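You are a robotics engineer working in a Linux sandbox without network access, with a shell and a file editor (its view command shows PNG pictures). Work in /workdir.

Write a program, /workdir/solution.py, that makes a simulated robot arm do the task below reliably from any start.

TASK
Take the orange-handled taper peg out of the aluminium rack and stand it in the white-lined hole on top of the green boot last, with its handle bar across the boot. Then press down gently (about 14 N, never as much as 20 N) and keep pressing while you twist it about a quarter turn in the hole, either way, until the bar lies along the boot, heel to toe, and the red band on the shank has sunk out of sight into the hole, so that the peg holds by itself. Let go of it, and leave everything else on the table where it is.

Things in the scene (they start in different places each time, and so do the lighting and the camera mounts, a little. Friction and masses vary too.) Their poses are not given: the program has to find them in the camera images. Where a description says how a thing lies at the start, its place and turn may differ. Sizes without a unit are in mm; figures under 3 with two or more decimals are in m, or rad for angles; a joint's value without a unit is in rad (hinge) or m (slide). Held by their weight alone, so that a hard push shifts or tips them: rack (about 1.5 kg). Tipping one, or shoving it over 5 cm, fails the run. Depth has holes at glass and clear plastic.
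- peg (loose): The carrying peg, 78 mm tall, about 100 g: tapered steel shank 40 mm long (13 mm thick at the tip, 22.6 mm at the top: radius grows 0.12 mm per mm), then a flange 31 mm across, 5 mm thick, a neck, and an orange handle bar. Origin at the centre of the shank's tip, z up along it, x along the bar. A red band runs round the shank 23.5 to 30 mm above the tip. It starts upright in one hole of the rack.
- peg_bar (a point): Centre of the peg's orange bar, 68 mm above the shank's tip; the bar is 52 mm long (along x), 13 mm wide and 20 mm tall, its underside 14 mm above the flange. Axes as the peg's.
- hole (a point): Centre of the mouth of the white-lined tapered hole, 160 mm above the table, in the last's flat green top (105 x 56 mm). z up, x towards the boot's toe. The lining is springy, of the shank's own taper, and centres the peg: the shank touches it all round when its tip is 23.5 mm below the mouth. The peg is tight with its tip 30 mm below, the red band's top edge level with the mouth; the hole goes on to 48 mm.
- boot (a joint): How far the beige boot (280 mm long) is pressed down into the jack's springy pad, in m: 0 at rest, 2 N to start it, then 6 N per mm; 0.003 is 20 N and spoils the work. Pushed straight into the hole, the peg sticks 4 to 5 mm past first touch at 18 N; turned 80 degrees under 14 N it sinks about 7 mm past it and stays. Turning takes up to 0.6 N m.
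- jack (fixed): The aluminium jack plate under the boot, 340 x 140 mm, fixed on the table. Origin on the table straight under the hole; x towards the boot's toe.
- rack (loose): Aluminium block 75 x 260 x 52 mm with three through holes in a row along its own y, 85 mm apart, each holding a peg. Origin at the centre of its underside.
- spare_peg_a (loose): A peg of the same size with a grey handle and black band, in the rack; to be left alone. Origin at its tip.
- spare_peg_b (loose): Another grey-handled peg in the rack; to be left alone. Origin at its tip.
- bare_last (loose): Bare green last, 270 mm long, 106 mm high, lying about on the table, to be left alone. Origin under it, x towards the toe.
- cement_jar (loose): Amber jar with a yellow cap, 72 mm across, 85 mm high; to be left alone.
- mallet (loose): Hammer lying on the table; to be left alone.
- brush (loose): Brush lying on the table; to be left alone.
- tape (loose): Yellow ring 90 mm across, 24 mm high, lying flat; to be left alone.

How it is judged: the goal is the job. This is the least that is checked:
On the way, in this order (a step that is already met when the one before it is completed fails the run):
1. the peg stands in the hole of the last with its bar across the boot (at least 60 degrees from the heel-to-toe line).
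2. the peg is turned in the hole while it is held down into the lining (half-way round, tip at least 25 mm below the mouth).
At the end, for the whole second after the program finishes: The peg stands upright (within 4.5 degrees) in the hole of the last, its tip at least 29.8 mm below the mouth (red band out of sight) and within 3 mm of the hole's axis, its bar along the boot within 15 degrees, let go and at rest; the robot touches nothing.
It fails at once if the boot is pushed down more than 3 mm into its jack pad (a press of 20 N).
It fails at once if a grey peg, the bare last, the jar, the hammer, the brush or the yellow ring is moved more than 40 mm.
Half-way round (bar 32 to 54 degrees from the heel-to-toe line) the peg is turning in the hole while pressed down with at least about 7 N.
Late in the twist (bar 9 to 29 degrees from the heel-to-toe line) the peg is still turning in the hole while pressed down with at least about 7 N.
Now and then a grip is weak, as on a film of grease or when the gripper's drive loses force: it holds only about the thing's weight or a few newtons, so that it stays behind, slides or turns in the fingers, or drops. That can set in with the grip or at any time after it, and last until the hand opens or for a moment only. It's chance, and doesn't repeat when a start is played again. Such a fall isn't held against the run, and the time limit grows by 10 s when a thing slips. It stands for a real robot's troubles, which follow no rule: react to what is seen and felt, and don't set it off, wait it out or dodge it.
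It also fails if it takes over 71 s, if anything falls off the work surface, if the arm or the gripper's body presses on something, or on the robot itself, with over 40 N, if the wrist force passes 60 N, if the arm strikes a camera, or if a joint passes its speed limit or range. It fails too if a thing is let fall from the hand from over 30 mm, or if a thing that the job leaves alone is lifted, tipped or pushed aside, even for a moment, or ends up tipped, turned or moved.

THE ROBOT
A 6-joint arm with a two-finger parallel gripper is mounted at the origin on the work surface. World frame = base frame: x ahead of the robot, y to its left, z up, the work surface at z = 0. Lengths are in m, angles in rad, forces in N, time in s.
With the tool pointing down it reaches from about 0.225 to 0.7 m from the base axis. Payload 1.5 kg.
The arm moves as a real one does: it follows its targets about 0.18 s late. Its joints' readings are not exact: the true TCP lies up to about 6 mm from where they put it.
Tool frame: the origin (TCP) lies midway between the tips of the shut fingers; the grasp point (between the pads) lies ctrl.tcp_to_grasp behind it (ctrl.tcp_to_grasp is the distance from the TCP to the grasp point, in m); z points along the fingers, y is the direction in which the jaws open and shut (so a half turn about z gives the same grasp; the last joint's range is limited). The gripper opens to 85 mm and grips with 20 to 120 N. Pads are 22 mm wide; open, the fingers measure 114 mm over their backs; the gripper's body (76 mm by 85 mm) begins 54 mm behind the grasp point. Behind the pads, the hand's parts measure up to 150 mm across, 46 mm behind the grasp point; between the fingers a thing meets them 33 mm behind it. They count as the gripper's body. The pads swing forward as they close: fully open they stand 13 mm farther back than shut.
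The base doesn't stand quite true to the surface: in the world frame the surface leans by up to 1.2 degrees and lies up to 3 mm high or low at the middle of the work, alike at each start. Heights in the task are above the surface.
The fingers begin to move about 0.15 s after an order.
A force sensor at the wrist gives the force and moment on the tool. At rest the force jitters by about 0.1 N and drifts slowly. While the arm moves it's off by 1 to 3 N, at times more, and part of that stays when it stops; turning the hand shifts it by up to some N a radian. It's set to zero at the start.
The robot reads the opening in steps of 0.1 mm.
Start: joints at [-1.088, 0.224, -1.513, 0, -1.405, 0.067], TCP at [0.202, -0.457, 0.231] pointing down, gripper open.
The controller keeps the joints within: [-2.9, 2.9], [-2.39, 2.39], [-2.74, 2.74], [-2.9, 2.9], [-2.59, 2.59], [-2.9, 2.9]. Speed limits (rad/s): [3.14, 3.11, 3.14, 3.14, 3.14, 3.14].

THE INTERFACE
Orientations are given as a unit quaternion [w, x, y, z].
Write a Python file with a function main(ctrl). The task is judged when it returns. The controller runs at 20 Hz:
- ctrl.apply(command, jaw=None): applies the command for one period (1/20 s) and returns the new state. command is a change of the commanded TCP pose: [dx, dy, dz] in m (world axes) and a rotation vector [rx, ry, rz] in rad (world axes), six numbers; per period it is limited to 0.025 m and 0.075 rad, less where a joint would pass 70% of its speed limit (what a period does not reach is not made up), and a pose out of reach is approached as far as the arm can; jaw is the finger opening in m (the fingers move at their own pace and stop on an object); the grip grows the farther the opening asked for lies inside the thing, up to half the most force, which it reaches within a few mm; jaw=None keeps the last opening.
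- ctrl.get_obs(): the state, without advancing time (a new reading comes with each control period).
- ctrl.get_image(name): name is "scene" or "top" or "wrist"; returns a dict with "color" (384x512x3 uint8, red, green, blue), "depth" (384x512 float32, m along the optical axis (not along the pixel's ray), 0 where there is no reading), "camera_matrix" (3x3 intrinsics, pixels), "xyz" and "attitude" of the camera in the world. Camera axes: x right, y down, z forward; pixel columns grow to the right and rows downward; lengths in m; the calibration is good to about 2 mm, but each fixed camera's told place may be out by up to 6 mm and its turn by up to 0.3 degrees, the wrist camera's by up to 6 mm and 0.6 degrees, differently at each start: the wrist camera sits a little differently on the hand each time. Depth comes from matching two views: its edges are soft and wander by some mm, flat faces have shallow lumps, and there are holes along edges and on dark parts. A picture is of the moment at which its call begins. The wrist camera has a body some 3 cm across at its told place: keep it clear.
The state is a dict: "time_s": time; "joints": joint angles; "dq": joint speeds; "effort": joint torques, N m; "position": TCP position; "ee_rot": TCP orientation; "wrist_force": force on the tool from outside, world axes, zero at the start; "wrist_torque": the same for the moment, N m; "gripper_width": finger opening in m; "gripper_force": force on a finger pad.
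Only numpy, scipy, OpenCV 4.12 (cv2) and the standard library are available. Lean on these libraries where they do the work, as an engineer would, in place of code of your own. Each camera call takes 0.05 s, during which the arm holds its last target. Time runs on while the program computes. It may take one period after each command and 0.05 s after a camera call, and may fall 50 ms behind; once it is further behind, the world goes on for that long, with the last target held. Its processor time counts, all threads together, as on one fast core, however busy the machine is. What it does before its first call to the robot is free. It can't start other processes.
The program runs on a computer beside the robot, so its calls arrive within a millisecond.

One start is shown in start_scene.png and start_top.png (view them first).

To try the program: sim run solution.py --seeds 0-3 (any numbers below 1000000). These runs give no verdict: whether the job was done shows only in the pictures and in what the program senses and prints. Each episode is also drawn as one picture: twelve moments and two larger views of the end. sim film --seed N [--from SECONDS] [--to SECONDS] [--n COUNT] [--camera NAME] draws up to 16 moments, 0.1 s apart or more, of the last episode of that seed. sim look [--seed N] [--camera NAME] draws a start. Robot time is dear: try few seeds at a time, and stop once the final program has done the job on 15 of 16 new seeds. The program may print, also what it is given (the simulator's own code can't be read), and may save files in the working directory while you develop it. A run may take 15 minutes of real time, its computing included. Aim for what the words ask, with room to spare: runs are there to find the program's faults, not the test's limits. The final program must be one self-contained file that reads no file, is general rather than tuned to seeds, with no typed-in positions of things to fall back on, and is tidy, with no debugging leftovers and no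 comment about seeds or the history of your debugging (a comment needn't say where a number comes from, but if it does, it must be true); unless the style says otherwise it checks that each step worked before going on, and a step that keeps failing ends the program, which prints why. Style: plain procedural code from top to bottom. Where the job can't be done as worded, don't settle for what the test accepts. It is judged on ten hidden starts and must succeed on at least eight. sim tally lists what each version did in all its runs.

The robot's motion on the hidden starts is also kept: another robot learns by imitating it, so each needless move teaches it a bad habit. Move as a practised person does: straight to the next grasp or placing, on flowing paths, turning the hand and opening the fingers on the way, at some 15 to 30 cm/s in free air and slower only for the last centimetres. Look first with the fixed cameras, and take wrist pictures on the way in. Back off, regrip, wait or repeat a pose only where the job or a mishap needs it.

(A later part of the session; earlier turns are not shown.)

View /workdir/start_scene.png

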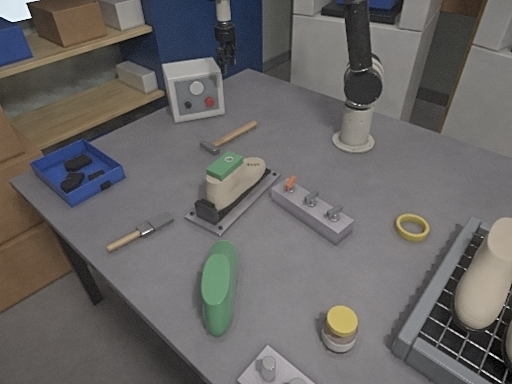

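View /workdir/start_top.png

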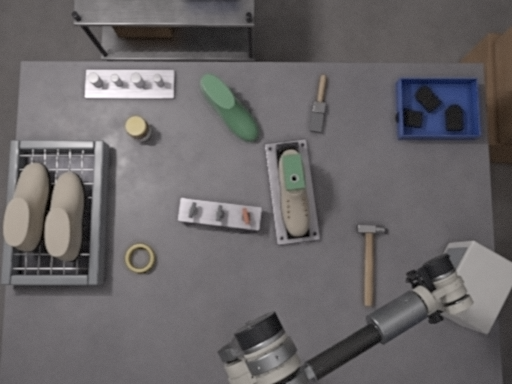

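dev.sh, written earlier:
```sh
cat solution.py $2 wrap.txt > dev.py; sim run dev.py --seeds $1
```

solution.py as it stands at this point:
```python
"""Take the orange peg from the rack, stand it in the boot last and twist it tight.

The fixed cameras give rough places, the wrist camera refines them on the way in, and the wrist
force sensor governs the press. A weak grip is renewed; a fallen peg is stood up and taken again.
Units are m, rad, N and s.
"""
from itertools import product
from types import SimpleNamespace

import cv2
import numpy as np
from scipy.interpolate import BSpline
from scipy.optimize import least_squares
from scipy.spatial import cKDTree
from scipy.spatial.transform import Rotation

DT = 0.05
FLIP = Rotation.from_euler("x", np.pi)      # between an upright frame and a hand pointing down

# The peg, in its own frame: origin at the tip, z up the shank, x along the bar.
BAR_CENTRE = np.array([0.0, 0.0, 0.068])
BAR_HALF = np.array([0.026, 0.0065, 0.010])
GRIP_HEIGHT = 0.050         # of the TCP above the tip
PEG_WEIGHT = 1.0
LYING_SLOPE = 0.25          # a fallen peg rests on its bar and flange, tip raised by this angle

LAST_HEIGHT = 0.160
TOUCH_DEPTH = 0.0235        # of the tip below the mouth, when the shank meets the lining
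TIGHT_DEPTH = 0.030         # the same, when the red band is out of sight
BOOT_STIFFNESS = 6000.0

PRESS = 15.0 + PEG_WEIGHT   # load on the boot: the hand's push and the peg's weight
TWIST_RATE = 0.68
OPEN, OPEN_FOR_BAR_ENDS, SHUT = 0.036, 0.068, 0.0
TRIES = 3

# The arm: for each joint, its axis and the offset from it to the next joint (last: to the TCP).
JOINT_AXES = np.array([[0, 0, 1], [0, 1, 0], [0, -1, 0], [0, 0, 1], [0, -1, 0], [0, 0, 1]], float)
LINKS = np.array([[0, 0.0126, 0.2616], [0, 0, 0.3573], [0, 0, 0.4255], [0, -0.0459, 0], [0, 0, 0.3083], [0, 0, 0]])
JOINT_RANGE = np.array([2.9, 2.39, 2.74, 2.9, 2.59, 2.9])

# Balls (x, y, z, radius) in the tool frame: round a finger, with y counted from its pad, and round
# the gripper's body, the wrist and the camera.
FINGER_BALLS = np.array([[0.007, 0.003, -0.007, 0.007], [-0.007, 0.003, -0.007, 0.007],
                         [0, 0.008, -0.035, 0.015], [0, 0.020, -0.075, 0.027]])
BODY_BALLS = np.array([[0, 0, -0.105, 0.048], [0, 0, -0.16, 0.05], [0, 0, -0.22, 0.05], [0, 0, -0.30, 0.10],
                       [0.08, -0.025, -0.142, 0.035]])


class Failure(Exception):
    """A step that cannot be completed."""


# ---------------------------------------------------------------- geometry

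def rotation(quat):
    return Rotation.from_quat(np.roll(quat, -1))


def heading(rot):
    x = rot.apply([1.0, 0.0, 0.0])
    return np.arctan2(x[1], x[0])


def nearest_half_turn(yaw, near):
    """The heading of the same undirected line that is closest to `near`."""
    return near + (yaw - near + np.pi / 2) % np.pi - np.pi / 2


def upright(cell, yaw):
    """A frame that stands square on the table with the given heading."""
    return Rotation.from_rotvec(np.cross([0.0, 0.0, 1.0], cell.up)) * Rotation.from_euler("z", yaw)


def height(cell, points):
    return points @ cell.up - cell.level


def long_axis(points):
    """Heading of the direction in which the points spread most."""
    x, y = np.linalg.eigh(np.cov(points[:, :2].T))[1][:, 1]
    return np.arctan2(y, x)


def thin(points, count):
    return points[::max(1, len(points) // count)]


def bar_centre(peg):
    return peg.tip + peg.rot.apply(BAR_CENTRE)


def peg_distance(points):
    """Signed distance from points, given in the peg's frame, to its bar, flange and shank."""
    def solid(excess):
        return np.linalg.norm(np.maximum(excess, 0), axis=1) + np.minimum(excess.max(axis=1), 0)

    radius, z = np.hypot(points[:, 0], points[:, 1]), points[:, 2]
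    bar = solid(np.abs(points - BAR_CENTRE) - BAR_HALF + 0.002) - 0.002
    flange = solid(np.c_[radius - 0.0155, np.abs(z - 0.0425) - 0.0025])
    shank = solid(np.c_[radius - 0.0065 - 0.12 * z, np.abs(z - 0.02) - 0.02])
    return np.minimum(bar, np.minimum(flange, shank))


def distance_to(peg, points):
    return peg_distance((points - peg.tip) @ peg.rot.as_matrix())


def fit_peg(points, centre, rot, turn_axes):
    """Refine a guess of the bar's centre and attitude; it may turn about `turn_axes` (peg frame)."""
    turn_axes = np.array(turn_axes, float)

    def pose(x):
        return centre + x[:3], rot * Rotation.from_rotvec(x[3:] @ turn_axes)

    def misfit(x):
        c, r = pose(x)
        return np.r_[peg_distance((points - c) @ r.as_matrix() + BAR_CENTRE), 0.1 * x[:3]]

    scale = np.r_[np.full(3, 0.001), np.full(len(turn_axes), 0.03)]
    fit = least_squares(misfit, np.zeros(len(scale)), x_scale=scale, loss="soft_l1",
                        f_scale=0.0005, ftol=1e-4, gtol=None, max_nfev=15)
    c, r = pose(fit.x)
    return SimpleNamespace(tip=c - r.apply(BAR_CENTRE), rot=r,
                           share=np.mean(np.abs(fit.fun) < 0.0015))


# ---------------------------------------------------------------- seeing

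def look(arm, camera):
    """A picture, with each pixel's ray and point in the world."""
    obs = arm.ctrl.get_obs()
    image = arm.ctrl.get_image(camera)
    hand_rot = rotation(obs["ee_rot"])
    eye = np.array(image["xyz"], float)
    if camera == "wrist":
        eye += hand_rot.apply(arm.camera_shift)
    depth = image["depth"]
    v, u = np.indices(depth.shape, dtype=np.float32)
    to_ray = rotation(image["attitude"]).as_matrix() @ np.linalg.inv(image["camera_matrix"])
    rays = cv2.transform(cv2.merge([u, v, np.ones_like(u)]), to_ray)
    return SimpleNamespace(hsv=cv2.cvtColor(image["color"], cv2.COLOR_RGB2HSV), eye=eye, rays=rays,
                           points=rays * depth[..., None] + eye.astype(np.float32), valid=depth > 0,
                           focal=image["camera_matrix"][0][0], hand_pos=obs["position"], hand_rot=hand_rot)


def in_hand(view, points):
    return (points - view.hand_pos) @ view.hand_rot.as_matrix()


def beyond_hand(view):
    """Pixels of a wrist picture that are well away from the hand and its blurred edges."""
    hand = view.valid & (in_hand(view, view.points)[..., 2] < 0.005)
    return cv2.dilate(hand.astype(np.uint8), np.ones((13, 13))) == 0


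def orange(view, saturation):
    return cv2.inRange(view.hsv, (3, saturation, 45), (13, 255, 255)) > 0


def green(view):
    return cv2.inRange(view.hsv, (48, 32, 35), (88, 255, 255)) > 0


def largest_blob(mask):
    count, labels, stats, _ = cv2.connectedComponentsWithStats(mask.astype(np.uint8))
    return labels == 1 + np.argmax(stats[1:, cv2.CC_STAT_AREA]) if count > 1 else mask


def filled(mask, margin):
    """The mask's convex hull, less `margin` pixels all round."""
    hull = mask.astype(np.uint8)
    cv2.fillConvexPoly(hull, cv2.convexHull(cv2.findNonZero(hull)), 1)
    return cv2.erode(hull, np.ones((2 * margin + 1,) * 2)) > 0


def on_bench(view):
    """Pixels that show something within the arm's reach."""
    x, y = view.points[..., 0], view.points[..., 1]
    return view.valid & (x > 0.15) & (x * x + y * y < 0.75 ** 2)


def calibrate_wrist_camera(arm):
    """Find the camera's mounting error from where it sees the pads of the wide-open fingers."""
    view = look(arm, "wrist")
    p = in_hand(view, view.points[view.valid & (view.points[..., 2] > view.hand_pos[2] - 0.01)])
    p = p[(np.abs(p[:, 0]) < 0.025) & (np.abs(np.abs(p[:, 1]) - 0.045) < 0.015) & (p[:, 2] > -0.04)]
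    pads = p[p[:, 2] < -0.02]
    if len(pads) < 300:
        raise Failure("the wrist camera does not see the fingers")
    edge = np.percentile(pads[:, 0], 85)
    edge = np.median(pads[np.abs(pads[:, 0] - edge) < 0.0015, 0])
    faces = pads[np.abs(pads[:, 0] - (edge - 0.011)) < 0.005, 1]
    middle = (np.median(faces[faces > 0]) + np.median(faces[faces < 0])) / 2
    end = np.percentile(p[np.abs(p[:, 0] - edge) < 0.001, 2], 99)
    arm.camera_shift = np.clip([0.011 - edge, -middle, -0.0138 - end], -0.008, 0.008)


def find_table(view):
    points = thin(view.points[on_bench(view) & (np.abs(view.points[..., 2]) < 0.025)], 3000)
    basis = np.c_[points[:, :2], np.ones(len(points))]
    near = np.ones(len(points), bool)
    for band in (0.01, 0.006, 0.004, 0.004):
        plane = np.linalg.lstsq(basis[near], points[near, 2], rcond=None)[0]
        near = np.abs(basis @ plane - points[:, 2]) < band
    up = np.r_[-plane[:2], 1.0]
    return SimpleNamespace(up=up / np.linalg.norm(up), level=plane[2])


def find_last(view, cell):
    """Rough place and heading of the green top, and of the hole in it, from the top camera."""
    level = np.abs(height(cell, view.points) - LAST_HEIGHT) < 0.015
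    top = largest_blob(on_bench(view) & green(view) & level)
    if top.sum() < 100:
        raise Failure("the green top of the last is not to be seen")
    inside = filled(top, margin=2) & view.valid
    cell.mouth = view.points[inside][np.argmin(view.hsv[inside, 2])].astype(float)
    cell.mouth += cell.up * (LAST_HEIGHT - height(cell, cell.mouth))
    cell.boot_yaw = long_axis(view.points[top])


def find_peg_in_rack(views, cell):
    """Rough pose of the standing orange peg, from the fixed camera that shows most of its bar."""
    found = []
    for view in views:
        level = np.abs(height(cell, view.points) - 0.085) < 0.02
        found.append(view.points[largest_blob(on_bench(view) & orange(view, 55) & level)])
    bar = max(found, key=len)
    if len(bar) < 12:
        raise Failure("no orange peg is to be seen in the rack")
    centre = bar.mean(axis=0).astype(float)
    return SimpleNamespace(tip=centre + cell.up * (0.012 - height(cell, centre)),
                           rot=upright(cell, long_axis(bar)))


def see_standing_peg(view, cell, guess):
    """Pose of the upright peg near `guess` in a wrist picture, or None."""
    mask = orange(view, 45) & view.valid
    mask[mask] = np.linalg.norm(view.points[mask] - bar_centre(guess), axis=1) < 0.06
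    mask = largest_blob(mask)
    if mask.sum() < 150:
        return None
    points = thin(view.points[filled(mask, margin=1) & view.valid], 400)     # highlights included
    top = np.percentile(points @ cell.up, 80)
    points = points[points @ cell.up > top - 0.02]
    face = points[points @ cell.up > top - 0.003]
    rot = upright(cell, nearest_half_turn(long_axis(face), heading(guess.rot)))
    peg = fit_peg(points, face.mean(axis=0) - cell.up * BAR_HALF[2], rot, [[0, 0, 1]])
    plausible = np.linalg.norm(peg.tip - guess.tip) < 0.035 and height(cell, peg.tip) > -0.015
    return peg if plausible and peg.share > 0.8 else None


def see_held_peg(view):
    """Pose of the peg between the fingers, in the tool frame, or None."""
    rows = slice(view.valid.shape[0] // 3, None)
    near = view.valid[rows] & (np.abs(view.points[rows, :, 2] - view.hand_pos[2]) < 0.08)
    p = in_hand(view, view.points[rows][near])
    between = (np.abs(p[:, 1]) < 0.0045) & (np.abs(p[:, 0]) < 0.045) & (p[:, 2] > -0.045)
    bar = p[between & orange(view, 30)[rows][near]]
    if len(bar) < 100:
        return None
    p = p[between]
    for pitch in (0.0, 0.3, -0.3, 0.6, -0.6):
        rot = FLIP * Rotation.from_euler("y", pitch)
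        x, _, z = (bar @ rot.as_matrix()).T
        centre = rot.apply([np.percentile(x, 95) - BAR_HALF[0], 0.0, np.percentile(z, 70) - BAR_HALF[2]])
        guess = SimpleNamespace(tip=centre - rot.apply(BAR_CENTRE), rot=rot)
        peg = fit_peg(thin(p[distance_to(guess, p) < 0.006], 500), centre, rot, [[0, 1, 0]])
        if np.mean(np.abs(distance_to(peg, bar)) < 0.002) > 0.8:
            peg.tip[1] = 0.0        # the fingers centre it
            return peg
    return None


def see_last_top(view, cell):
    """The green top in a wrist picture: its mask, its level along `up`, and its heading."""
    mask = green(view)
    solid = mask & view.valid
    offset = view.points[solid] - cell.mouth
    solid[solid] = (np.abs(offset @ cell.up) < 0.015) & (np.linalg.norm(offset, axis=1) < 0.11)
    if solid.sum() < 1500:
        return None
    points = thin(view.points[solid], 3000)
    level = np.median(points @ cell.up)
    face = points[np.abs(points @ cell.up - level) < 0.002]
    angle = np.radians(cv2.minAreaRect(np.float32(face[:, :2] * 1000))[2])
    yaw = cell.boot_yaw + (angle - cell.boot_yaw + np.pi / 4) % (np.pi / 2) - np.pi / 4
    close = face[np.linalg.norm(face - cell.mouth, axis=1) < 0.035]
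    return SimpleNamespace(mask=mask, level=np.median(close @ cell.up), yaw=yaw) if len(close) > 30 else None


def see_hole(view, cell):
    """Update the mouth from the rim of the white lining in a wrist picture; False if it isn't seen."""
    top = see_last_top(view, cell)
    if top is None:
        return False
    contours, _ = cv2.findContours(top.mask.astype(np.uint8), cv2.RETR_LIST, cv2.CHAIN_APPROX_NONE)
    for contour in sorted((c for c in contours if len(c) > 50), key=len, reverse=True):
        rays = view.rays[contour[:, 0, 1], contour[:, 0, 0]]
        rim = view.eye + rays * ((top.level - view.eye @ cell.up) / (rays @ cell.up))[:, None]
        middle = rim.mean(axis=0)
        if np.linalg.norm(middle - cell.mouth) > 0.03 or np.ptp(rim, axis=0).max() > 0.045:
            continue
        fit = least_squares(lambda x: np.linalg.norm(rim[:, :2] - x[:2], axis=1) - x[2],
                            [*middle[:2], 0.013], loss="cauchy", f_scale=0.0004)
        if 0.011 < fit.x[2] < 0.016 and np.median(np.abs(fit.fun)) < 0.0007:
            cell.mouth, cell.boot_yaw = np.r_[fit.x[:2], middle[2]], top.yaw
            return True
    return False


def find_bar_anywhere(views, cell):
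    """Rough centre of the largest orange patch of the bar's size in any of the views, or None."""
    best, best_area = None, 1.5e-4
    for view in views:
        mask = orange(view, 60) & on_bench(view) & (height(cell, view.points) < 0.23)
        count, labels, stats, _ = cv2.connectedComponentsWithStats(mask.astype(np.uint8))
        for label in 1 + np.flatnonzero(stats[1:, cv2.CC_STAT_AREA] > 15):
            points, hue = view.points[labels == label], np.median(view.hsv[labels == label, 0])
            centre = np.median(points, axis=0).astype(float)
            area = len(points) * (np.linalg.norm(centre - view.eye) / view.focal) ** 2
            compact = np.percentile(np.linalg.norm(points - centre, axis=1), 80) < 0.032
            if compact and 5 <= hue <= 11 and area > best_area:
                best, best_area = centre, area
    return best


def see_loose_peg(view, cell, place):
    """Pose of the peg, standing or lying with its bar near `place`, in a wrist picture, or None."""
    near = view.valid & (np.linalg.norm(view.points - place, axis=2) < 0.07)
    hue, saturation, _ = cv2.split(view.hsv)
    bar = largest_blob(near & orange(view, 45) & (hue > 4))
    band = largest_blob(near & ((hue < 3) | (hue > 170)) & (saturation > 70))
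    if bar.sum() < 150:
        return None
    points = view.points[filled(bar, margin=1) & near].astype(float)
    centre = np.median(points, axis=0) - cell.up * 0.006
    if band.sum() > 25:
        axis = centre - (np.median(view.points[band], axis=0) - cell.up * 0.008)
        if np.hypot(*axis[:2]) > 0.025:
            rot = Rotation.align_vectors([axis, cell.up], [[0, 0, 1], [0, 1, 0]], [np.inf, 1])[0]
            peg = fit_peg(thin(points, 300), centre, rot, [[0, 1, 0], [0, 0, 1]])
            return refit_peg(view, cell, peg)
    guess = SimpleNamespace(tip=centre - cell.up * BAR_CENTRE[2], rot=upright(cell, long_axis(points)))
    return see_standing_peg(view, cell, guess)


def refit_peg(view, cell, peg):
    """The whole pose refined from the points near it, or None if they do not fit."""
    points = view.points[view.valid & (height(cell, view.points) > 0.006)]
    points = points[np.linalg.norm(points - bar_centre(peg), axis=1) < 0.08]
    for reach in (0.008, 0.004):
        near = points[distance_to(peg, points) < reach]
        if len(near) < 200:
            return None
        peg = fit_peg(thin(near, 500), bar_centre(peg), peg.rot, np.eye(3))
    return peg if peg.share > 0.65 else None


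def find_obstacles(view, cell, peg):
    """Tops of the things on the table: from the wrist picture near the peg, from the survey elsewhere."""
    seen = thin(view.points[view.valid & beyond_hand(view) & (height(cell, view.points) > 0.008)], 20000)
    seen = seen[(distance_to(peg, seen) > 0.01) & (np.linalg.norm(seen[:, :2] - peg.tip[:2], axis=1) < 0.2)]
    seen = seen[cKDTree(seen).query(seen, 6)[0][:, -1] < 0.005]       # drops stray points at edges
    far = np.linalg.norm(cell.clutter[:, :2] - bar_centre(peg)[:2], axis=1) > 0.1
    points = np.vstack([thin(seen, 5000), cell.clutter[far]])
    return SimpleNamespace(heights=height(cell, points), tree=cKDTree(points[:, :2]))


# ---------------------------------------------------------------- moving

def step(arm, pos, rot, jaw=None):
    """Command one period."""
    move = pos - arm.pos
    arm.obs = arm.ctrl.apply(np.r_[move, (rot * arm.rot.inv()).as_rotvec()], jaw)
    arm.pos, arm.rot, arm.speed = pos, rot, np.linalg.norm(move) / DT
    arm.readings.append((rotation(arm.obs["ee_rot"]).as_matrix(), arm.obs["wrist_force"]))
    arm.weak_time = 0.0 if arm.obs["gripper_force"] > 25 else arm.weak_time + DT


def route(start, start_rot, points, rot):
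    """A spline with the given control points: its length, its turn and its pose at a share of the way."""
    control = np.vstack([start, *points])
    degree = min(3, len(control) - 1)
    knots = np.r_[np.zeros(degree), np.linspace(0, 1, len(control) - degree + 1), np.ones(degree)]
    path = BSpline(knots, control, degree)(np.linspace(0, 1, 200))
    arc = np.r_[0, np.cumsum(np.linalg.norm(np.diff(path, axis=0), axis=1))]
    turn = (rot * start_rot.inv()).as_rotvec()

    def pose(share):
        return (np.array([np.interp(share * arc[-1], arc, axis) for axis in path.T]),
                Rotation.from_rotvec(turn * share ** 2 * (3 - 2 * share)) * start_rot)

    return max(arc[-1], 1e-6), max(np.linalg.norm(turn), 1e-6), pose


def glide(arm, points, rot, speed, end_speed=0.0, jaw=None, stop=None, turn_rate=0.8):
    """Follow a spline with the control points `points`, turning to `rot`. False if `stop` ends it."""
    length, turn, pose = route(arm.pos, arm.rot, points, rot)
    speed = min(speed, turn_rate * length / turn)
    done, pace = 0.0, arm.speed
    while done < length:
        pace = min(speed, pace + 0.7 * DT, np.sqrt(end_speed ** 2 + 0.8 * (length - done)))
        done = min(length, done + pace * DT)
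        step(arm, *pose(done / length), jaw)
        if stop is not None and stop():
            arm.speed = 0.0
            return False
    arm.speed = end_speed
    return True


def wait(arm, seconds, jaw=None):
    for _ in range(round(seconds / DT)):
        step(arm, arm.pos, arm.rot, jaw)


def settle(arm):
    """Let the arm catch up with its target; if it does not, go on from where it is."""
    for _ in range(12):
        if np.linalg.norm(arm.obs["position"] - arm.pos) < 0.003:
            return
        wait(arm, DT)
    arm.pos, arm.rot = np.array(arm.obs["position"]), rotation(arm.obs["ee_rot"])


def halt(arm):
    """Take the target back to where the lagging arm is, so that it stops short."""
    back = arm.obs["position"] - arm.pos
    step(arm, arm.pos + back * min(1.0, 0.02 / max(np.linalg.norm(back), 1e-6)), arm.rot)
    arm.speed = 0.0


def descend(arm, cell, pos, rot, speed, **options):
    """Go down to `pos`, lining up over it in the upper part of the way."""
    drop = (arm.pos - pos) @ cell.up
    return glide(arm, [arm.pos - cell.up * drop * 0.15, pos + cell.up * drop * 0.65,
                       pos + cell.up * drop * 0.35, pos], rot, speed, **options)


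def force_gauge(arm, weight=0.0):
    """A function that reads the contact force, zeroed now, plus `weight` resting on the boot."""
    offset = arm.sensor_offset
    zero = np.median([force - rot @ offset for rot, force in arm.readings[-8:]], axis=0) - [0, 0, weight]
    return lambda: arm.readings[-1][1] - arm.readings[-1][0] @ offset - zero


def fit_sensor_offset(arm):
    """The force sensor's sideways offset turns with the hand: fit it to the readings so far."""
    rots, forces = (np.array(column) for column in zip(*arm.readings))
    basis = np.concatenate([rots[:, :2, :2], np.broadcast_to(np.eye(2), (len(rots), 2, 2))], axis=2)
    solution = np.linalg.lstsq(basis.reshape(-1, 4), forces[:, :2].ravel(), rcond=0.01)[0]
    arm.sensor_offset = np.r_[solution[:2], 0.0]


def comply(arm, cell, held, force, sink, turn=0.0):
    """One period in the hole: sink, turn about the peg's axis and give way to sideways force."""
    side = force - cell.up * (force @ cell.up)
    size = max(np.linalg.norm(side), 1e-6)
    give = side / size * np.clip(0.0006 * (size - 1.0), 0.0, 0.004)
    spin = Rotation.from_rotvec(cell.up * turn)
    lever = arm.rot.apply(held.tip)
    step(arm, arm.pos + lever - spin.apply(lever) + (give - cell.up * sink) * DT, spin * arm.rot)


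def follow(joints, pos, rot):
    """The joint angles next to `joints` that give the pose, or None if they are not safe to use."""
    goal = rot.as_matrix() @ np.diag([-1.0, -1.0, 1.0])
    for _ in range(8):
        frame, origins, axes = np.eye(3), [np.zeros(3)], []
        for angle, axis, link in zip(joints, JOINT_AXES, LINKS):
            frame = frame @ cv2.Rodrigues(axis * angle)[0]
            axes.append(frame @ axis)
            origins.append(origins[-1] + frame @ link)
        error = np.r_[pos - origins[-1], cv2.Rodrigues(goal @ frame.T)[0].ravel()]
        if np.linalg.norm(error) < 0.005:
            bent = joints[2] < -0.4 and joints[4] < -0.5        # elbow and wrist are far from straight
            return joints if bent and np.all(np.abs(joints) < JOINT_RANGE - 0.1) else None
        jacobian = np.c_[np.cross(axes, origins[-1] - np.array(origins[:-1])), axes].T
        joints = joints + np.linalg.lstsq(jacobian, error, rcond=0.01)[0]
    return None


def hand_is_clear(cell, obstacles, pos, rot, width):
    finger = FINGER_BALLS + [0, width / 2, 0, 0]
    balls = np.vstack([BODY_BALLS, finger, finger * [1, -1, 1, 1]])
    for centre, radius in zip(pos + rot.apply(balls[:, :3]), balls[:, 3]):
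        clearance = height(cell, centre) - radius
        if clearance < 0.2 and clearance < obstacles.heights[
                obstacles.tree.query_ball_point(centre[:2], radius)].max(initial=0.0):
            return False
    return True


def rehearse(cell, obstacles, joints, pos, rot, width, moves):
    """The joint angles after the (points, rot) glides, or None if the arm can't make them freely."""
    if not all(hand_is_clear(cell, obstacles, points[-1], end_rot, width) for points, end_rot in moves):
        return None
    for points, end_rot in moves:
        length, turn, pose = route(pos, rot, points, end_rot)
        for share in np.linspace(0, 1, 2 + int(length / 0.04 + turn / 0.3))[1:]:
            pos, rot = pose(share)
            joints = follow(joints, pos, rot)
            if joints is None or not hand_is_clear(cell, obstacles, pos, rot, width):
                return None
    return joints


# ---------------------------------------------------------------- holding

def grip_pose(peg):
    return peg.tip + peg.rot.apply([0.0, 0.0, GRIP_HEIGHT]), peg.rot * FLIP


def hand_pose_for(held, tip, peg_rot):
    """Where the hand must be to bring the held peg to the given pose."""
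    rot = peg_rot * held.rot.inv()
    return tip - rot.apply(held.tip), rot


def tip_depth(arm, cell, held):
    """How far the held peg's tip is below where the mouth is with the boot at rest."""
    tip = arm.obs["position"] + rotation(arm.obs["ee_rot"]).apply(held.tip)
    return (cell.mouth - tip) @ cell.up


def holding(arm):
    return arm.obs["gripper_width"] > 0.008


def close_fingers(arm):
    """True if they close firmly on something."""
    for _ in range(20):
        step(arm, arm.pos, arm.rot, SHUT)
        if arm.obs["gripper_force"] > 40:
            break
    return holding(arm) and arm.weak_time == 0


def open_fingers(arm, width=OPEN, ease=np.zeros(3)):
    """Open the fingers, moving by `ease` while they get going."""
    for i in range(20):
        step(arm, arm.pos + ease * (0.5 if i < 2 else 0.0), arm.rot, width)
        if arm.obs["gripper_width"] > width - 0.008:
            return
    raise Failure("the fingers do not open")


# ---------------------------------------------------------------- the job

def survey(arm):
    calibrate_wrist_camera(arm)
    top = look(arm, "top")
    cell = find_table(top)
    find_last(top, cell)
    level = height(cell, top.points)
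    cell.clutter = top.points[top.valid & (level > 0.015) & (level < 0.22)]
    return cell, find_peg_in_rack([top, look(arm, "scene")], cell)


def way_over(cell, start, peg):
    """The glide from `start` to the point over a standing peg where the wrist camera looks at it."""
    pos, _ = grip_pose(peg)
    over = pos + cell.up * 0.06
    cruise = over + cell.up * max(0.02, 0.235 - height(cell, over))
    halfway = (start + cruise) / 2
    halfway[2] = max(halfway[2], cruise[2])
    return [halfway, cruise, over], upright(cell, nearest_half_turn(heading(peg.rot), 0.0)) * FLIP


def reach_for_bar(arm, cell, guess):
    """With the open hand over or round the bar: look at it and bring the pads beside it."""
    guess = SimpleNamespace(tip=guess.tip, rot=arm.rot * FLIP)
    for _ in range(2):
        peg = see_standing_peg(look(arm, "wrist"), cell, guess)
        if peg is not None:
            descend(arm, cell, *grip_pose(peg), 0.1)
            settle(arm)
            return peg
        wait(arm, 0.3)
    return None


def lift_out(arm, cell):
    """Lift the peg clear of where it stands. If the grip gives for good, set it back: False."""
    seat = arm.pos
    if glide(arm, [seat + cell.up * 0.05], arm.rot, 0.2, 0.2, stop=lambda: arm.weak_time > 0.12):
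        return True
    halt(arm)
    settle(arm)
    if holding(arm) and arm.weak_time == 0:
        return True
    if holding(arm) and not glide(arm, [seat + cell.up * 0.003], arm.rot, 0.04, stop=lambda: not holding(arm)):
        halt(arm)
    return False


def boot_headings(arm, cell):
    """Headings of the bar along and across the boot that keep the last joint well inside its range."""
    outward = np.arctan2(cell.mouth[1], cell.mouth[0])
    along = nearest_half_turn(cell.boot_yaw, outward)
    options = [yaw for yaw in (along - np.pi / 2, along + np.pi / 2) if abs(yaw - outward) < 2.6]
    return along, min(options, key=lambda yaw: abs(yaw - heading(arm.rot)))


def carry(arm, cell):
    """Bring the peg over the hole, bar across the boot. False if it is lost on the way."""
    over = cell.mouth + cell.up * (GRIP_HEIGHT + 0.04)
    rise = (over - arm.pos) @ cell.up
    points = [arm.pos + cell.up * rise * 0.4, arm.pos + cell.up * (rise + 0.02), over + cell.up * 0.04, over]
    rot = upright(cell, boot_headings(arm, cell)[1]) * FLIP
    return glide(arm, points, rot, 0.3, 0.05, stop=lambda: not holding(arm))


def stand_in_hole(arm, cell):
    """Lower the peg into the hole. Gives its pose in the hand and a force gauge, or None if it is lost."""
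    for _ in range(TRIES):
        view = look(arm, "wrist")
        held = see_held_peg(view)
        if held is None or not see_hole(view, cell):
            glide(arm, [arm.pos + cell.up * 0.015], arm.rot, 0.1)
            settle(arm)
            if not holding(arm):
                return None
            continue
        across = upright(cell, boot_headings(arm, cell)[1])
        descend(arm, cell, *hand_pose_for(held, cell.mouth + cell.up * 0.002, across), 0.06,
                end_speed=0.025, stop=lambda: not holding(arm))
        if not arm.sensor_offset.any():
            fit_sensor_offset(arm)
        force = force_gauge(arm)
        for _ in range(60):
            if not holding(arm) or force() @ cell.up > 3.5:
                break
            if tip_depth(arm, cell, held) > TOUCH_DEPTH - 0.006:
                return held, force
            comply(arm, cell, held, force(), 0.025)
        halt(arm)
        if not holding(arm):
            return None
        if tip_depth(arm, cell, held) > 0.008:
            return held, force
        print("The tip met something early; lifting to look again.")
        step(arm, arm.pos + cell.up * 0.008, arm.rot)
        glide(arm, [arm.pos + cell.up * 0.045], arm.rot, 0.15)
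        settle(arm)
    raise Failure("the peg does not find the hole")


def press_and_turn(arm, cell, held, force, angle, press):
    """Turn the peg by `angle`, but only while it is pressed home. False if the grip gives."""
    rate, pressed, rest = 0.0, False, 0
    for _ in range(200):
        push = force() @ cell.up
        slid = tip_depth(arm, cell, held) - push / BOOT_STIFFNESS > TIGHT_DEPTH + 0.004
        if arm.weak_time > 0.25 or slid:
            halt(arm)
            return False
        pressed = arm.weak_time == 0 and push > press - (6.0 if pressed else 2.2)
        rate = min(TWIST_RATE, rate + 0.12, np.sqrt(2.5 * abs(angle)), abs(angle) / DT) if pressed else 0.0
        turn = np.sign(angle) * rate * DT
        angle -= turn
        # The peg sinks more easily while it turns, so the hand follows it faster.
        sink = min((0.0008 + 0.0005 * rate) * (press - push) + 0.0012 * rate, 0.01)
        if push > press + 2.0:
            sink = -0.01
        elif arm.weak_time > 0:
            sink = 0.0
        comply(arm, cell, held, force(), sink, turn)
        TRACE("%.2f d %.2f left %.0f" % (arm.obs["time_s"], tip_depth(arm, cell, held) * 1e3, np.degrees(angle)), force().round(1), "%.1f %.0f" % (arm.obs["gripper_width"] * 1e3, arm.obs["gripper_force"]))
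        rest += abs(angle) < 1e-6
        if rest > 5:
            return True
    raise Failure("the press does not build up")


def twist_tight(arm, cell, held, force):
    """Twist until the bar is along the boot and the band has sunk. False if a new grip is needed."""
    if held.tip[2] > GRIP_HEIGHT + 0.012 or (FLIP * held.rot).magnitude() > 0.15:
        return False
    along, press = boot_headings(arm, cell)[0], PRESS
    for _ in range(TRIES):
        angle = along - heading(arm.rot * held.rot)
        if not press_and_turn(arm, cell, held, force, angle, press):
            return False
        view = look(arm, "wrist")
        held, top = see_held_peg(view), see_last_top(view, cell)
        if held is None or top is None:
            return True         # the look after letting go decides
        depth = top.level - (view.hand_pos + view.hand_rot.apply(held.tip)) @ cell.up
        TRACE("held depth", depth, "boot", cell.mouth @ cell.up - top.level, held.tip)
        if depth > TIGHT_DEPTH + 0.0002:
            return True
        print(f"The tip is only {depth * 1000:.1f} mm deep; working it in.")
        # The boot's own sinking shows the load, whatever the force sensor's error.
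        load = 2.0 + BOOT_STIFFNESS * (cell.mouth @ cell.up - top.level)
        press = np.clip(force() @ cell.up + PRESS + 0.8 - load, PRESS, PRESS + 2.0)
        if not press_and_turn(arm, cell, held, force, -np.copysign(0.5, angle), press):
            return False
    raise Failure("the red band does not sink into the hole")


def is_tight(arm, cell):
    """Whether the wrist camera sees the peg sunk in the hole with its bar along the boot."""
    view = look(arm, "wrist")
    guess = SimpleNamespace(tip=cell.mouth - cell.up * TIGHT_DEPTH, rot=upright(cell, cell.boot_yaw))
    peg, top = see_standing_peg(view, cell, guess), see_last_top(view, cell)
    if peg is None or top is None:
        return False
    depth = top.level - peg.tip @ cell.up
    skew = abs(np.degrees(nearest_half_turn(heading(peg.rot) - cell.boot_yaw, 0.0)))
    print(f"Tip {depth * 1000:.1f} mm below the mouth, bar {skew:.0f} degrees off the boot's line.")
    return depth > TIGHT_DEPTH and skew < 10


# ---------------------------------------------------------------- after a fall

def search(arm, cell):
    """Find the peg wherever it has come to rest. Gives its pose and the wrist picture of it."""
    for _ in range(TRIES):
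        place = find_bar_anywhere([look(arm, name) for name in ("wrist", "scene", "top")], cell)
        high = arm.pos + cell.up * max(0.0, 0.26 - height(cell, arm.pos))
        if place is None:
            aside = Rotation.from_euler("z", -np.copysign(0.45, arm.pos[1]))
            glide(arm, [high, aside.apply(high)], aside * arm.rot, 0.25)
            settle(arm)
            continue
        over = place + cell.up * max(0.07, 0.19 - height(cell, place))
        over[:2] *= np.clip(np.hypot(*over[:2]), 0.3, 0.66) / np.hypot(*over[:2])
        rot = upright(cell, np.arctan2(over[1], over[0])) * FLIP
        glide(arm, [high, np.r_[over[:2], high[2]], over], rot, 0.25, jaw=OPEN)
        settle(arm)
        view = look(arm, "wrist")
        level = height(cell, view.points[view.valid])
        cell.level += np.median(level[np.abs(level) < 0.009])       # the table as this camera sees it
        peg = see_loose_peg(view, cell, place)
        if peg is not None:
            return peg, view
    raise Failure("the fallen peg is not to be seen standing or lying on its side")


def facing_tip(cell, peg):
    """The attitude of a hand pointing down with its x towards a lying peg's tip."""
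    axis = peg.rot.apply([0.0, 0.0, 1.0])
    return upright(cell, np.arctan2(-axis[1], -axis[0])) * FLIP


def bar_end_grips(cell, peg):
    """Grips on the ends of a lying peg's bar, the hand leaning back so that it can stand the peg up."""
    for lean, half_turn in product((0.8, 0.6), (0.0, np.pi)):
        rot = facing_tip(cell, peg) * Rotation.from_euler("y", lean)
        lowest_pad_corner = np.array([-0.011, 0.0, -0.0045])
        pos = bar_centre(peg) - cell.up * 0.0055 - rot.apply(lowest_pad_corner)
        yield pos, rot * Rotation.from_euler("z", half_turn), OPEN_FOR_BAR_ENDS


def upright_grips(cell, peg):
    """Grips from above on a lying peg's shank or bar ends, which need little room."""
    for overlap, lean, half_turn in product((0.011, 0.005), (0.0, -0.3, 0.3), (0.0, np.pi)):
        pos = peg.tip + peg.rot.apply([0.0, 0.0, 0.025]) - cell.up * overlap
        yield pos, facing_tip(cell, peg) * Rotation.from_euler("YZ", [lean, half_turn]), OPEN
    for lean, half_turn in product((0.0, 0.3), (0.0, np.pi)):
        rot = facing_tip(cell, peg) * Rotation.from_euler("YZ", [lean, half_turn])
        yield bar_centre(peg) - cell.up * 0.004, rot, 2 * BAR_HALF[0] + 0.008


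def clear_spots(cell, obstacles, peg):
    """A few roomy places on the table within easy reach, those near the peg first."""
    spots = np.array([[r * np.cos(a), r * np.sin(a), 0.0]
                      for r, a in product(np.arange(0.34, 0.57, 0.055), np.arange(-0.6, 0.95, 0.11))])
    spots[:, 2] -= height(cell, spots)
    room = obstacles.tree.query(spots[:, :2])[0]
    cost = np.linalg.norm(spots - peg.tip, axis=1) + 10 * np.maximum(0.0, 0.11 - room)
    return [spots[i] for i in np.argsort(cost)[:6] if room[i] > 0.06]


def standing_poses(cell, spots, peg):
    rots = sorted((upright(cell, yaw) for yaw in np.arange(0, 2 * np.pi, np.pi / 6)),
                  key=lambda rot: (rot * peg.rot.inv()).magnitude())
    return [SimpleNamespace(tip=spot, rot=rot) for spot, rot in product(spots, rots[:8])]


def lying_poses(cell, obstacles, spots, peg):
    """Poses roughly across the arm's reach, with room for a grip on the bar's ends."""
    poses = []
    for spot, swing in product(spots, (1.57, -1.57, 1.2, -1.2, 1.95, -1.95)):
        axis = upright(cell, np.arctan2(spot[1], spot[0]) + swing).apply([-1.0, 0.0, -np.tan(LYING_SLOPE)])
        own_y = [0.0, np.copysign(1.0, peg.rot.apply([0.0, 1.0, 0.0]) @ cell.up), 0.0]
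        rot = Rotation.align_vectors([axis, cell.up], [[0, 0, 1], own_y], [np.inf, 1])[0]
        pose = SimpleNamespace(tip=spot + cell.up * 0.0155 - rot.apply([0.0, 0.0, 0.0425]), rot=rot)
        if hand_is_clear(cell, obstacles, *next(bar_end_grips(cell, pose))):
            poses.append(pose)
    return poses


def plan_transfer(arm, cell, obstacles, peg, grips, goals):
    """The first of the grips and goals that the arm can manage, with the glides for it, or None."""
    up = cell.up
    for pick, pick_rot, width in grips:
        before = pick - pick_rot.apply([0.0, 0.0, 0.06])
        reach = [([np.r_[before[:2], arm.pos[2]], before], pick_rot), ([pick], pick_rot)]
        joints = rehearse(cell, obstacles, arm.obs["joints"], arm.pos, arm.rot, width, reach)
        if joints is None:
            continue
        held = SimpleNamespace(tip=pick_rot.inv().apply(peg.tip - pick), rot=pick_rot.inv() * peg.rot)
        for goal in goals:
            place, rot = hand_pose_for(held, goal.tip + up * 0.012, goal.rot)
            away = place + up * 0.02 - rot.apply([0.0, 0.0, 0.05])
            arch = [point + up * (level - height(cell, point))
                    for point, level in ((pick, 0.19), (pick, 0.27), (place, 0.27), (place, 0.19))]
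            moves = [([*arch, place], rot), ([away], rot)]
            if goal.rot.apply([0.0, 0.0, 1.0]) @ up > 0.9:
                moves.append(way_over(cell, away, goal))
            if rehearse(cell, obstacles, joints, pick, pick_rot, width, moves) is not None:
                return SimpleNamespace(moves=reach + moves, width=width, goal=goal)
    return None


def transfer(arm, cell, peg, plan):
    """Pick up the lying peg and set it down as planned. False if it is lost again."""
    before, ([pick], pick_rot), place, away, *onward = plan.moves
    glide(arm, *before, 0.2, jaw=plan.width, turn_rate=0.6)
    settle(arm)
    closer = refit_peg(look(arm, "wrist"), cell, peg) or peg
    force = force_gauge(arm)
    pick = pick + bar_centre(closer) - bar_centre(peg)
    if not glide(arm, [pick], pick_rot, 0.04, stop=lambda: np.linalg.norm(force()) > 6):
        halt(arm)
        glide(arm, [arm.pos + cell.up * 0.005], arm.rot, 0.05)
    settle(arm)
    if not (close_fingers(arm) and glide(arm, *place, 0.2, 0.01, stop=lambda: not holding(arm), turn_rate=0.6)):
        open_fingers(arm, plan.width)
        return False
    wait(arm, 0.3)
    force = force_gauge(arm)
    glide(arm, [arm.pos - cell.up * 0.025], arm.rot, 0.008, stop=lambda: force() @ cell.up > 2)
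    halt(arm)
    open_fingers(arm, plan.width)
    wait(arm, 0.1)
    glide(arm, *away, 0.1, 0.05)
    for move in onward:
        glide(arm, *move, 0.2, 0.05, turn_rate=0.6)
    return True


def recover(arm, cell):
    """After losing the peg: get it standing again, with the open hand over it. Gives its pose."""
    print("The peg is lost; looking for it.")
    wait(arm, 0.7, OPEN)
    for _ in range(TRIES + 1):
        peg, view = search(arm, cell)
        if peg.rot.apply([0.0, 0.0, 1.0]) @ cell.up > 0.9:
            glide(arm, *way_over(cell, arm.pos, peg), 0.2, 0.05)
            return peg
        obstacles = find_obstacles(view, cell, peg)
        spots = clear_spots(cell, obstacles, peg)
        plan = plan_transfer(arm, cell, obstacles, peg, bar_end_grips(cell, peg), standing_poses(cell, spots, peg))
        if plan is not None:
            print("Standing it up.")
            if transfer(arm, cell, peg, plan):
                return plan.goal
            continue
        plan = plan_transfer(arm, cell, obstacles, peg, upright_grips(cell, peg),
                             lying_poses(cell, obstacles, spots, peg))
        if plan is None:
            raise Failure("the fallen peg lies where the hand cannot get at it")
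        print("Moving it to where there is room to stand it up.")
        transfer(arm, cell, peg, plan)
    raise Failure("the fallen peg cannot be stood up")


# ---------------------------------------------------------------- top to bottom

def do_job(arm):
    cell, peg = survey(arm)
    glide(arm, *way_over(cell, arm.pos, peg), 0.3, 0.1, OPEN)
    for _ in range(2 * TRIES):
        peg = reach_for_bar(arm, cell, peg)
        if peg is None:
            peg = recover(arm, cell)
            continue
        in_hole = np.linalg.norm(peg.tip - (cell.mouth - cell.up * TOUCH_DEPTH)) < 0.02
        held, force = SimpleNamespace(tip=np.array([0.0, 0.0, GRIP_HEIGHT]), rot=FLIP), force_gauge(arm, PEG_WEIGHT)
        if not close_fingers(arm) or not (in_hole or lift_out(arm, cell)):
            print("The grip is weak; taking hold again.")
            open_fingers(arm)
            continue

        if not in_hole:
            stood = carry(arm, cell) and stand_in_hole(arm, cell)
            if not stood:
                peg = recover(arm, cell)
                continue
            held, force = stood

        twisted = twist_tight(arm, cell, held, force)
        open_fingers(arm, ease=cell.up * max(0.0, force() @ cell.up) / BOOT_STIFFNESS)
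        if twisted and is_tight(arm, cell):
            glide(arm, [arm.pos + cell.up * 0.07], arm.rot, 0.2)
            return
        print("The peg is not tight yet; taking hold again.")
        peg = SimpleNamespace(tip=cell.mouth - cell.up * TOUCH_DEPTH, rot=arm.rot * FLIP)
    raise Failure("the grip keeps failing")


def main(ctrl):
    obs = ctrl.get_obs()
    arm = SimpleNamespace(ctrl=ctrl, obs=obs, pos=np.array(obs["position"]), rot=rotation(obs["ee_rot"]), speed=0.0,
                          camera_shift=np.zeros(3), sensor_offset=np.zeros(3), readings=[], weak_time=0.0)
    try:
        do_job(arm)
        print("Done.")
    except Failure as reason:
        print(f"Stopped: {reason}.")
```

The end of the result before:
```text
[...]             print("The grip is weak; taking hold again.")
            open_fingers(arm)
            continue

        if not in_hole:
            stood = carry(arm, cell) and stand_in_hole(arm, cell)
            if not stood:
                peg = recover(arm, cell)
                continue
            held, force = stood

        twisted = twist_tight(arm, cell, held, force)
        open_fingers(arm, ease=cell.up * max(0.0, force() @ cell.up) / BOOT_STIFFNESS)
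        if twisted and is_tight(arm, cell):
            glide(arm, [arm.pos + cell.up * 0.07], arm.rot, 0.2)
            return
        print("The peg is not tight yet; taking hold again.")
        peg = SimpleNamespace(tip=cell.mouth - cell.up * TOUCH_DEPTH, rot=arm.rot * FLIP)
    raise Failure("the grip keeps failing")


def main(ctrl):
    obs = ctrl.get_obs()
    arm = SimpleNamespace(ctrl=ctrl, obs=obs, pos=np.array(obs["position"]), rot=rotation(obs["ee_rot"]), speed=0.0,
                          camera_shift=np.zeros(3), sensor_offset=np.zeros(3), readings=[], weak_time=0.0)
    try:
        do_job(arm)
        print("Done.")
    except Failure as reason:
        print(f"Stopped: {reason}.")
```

```bash
cd /workdir; python3 - <<'E'
s=open('solution.py').read()
def rep(a,b):
    global s
    assert s.count(a)==1,(s.count(a),a)
    s=s.replace(a,b)
rep("bar_centre(peg) - cell.up * 0.004, rot","bar_centre(peg) - cell.up * 0.006, rot")
rep("PRESS, PRESS + 2.0)","PRESS, PRESS + 1.5)")
rep('''        held, force = SimpleNamespace(tip=np.array([0.0, 0.0, GRIP_HEIGHT]), rot=FLIP), force_gauge(arm, PEG_WEIGHT)
''','''        if in_hole:
            wait(arm, 0.3)      # the gauge is zeroed on readings without contact
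            force = force_gauge(arm, PEG_WEIGHT)
            held = SimpleNamespace(tip=np.array([0.0, 0.0, GRIP_HEIGHT]), rot=FLIP)
''')
open('solution.py','w').write(s)
E
cat > weak.txt <<'E'
_comply=comply;_step=step;_c=[0,None,False]
def comply(arm,cell,held,force,sink,turn=0.0):
    if turn: _c[0]+=1
    if _c[1] is None: _c[1]=int(abs(cell.mouth[0])*1e5)
    if _c[0]==14+_c[1]%22 and not _c[2]: _c[2]=1;print('weak',MODE)
    _comply(arm,cell,held,force,sink,turn)
def step(arm,pos,rot,jaw=None):
    if _c[2]:
        if _c[2]==1: jaw=.0135
        if _c[2]==3 and MODE=='blip': jaw=0.0
        _c[2]+=1
    _step(arm,pos,rot,jaw)
MODE='blip'
E
sed -i 's/^VERB=16/VERB=4/' wrap.txt; bash dev.sh 14 weak.txt; sed -i "s/^MODE='blip'/MODE='long'/" weak.txt; bash dev.sh 15-16 weak.txt
```

```text
seed 14: ran (18.4 s)
  peaks (forces smoothed over 0.04 s; joint_speed as a share of its limit): {'wrist_N': 17.08, 'joint_speed': 0.31}
  printed:
    8.75 d 22.42 left -90 [0.7 0.5 0.1] 12.1 60
    8.95 d 24.38 left -90 [0.9 2.1 1.1] 12.1 60
    9.15 d 25.97 left -90 [0.4 1.8 4.3] 12.1 60
    9.35 d 27.31 left -90 [-0.5  2.4  8.3] 12.1 61
    9.55 d 28.07 left -90 [-0.9  2.7 10.9] 12.1 61
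    9.75 d 28.59 left -90 [-1.2  3.  12.6] 12.1 62
    9.95 d 28.91 left -90 [-1.5  2.1 13.2] 12.1 62
    10.15 d 29.14 left -90 [-1.4  1.9 14. ] 12.1 62
    10.35 d 29.40 left -85 [-1.2  1.5 13.9] 12.1 62
    10.55 d 29.54 left -77 [-0.9  1.7 13.1] 12.1 62
    10.75 d 29.59 left -69 [-0.9  1.7 10.7] 12.1 61
    10.95 d 29.72 left -61 [-0.2  2.2 10.8] 12.1 61
    11.15 d 30.22 left -54 [-1.1  1.4 11.9] 12.1 61
    11.35 d 30.53 left -46 [-0.6  2.1 12.3] 12.1 61
    weak blip
    11.55 d 30.81 left -38 [-1.3  2.9 12.4] 12.1 62
    11.75 d 31.34 left -32 [-1.9  1.  12.1] 13.5 8
    11.95 d 31.66 left -32 [-1.2  1.9 13.4] 12.1 62
    12.15 d 32.03 left -30 [-1.5  1.9 15.4] 12.1 62
    12.35 d 32.28 left -23 [-1.3  2.5 16.1] 12.1 62
    12.55 d 32.34 left -15 [-0.7  2.7 14.4] 12.1 62
    12.75 d 32.47 left -8 [-1.2  1.4 14.9] 12.1 62
    12.95 d 32.89 left -2 [-1.7  0.4 16.4] 12.1 62
    13.15 d 33.02 left 0 [-0.8 -0.3 16.1] 12.1 63
    13.35 d 33.13 left 0 [-1.3 -0.  16.4] 12.1 63
    held depth 0.030182559350131116 boot 0.0025765263513133907 [0.0019 0.     0.0511]
    The tip is only 30.2 mm deep; working it in.
    13.55 d 32.77 left 28 [-1.4  0.  16.4] 12.1 63
    13.75 d 32.78 left 22 [-0.6 -0.7 16.3] 12.1 62
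    13.95 d 32.95 left 14 [-1.4 -1.2 16.5] 12.1 62
    14.15 d 33.20 left 6 [-1.2 -2.3 17. ] 12.1 62
    14.35 d 33.49 left 1 [-0.8 -1.1 17.4] 12.1 62
    14.55 d 33.61 left 0 [-1.7 -2.3 17.2] 12.1 62
    14.75 d 33.62 left 0 [-0.9 -1.8 17.4] 12.1 62
    14.95 d 33.62 left -25 [-1.2 -1.6 17.6] 12.1 62
    15.15 d 33.63 left -18 [-1.2 -2.1 17.2] 12.1 63
    15.35 d 33.66 left -10 [-1.7 -1.2 16. ] 12.1 62
    15.55 d 33.68 left -3 [-2.4 -1.2 15.7] 12.1 63
    15.75 d 33.69 left -0 [-2.7 -1.  14.9] 12.1 62
    15.95 d 34.00 left 0 [ 1.4 -1.4 16.5] 12.1 63
    held depth 0.03146132616660868 boot 0.002606698408601338 [0.0018 0.     0.0511]
    Tip 31.4 mm below the mouth, bar 2 degrees off the boot's line.
    Done.
    d/r_228034904.pkl
seed 14 drawn, picture: /workdir/pics/film_34_14.png
1 run
seed 15: ran (8.95 s)
  peaks (forces smoothed over 0.04 s; joint_speed as a share of its limit): {'wrist_N': 6.26, 'joint_speed': 0.39}
  printed:
    Stopped: the peg does not find the hole.
    d/r_228065732.pkl
seed 16: ran (17.05 s)
  peaks (forces smoothed over 0.04 s; joint_speed as a share of its limit): {'wrist_N': 16.62, 'joint_speed': 0.26}
  printed:
    8.45 d 22.43 left 90 [-0.1  0.8  0.4] 12.1 60
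    8.65 d 24.41 left 90 [-0.4  1.8  3.7] 12.1 60
    8.85 d 26.07 left 90 [-0.8  2.2  8.1] 12.1 61
    9.05 d 27.17 left 90 [-1.5  2.5 11.3] 12.1 61
    9.25 d 27.83 left 90 [-1.9  2.5 13.1] 12.1 62
    9.45 d 28.27 left 88 [-1.6  2.6 14.6] 12.1 62
    9.65 d 28.71 left 81 [-1.8  1.9 14.1] 12.1 62
    9.85 d 29.18 left 73 [-0.9  1.2 14.3] 12.1 62
    10.05 d 29.60 left 65 [-1.6  0.  13.9] 12.1 62
    10.25 d 29.99 left 58 [-2.  -1.  13.9] 12.1 62
    weak long
    10.45 d 30.43 left 50 [-0.8  0.2 13.6] 13.5 7
    10.65 d 30.72 left 50 [-1.1 -1.  14.2] 13.5 9
    The peg is not tight yet; taking hold again.
    12.00 d 28.98 left 53 [-1.   4.5  1.3] 12.1 62
    12.20 d 28.98 left 53 [-1.   4.4  1.4] 12.1 62
    12.40 d 29.33 left 53 [-4.2  5.5  4.8] 12.1 62
    12.60 d 30.50 left 53 [-4.7  5.7 11.2] 12.1 63
    12.80 d 31.35 left 53 [-4.7  4.3 15.9] 12.1 64
    13.00 d 31.43 left 48 [-4.1  3.3 16.1] 12.1 64
    13.20 d 31.44 left 40 [-3.   1.7 15.8] 12.1 64
    13.40 d 31.59 left 32 [-2.9  1.8 15.2] 12.1 64
    13.60 d 31.81 left 25 [-2.1  0.3 15.4] 12.1 64
    13.80 d 32.06 left 17 [-1.7  1.1 15.2] 12.1 64
    14.00 d 32.26 left 9 [-2.4 -1.1 15.2] 12.1 64
    14.20 d 32.44 left 3 [-1.8 -0.7 15.6] 12.1 64
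    14.40 d 32.57 left 0 [-1.7  0.7 15.7] 12.1 64
    14.60 d 32.57 left 0 [-2.5  0.  15.4] 12.1 64
    held depth 0.03028641940222021 boot 0.0017345683376442378 [0.0012 0.     0.0495]
    Tip 30.4 mm below the mouth, bar 1 degrees off the boot's line.
    Done.
    d/r_228086440.pkl
seed 15 drawn, picture: /workdir/pics/film_36_15.png
seed 16 drawn, picture: /workdir/pics/film_36_16.png
2 run
```

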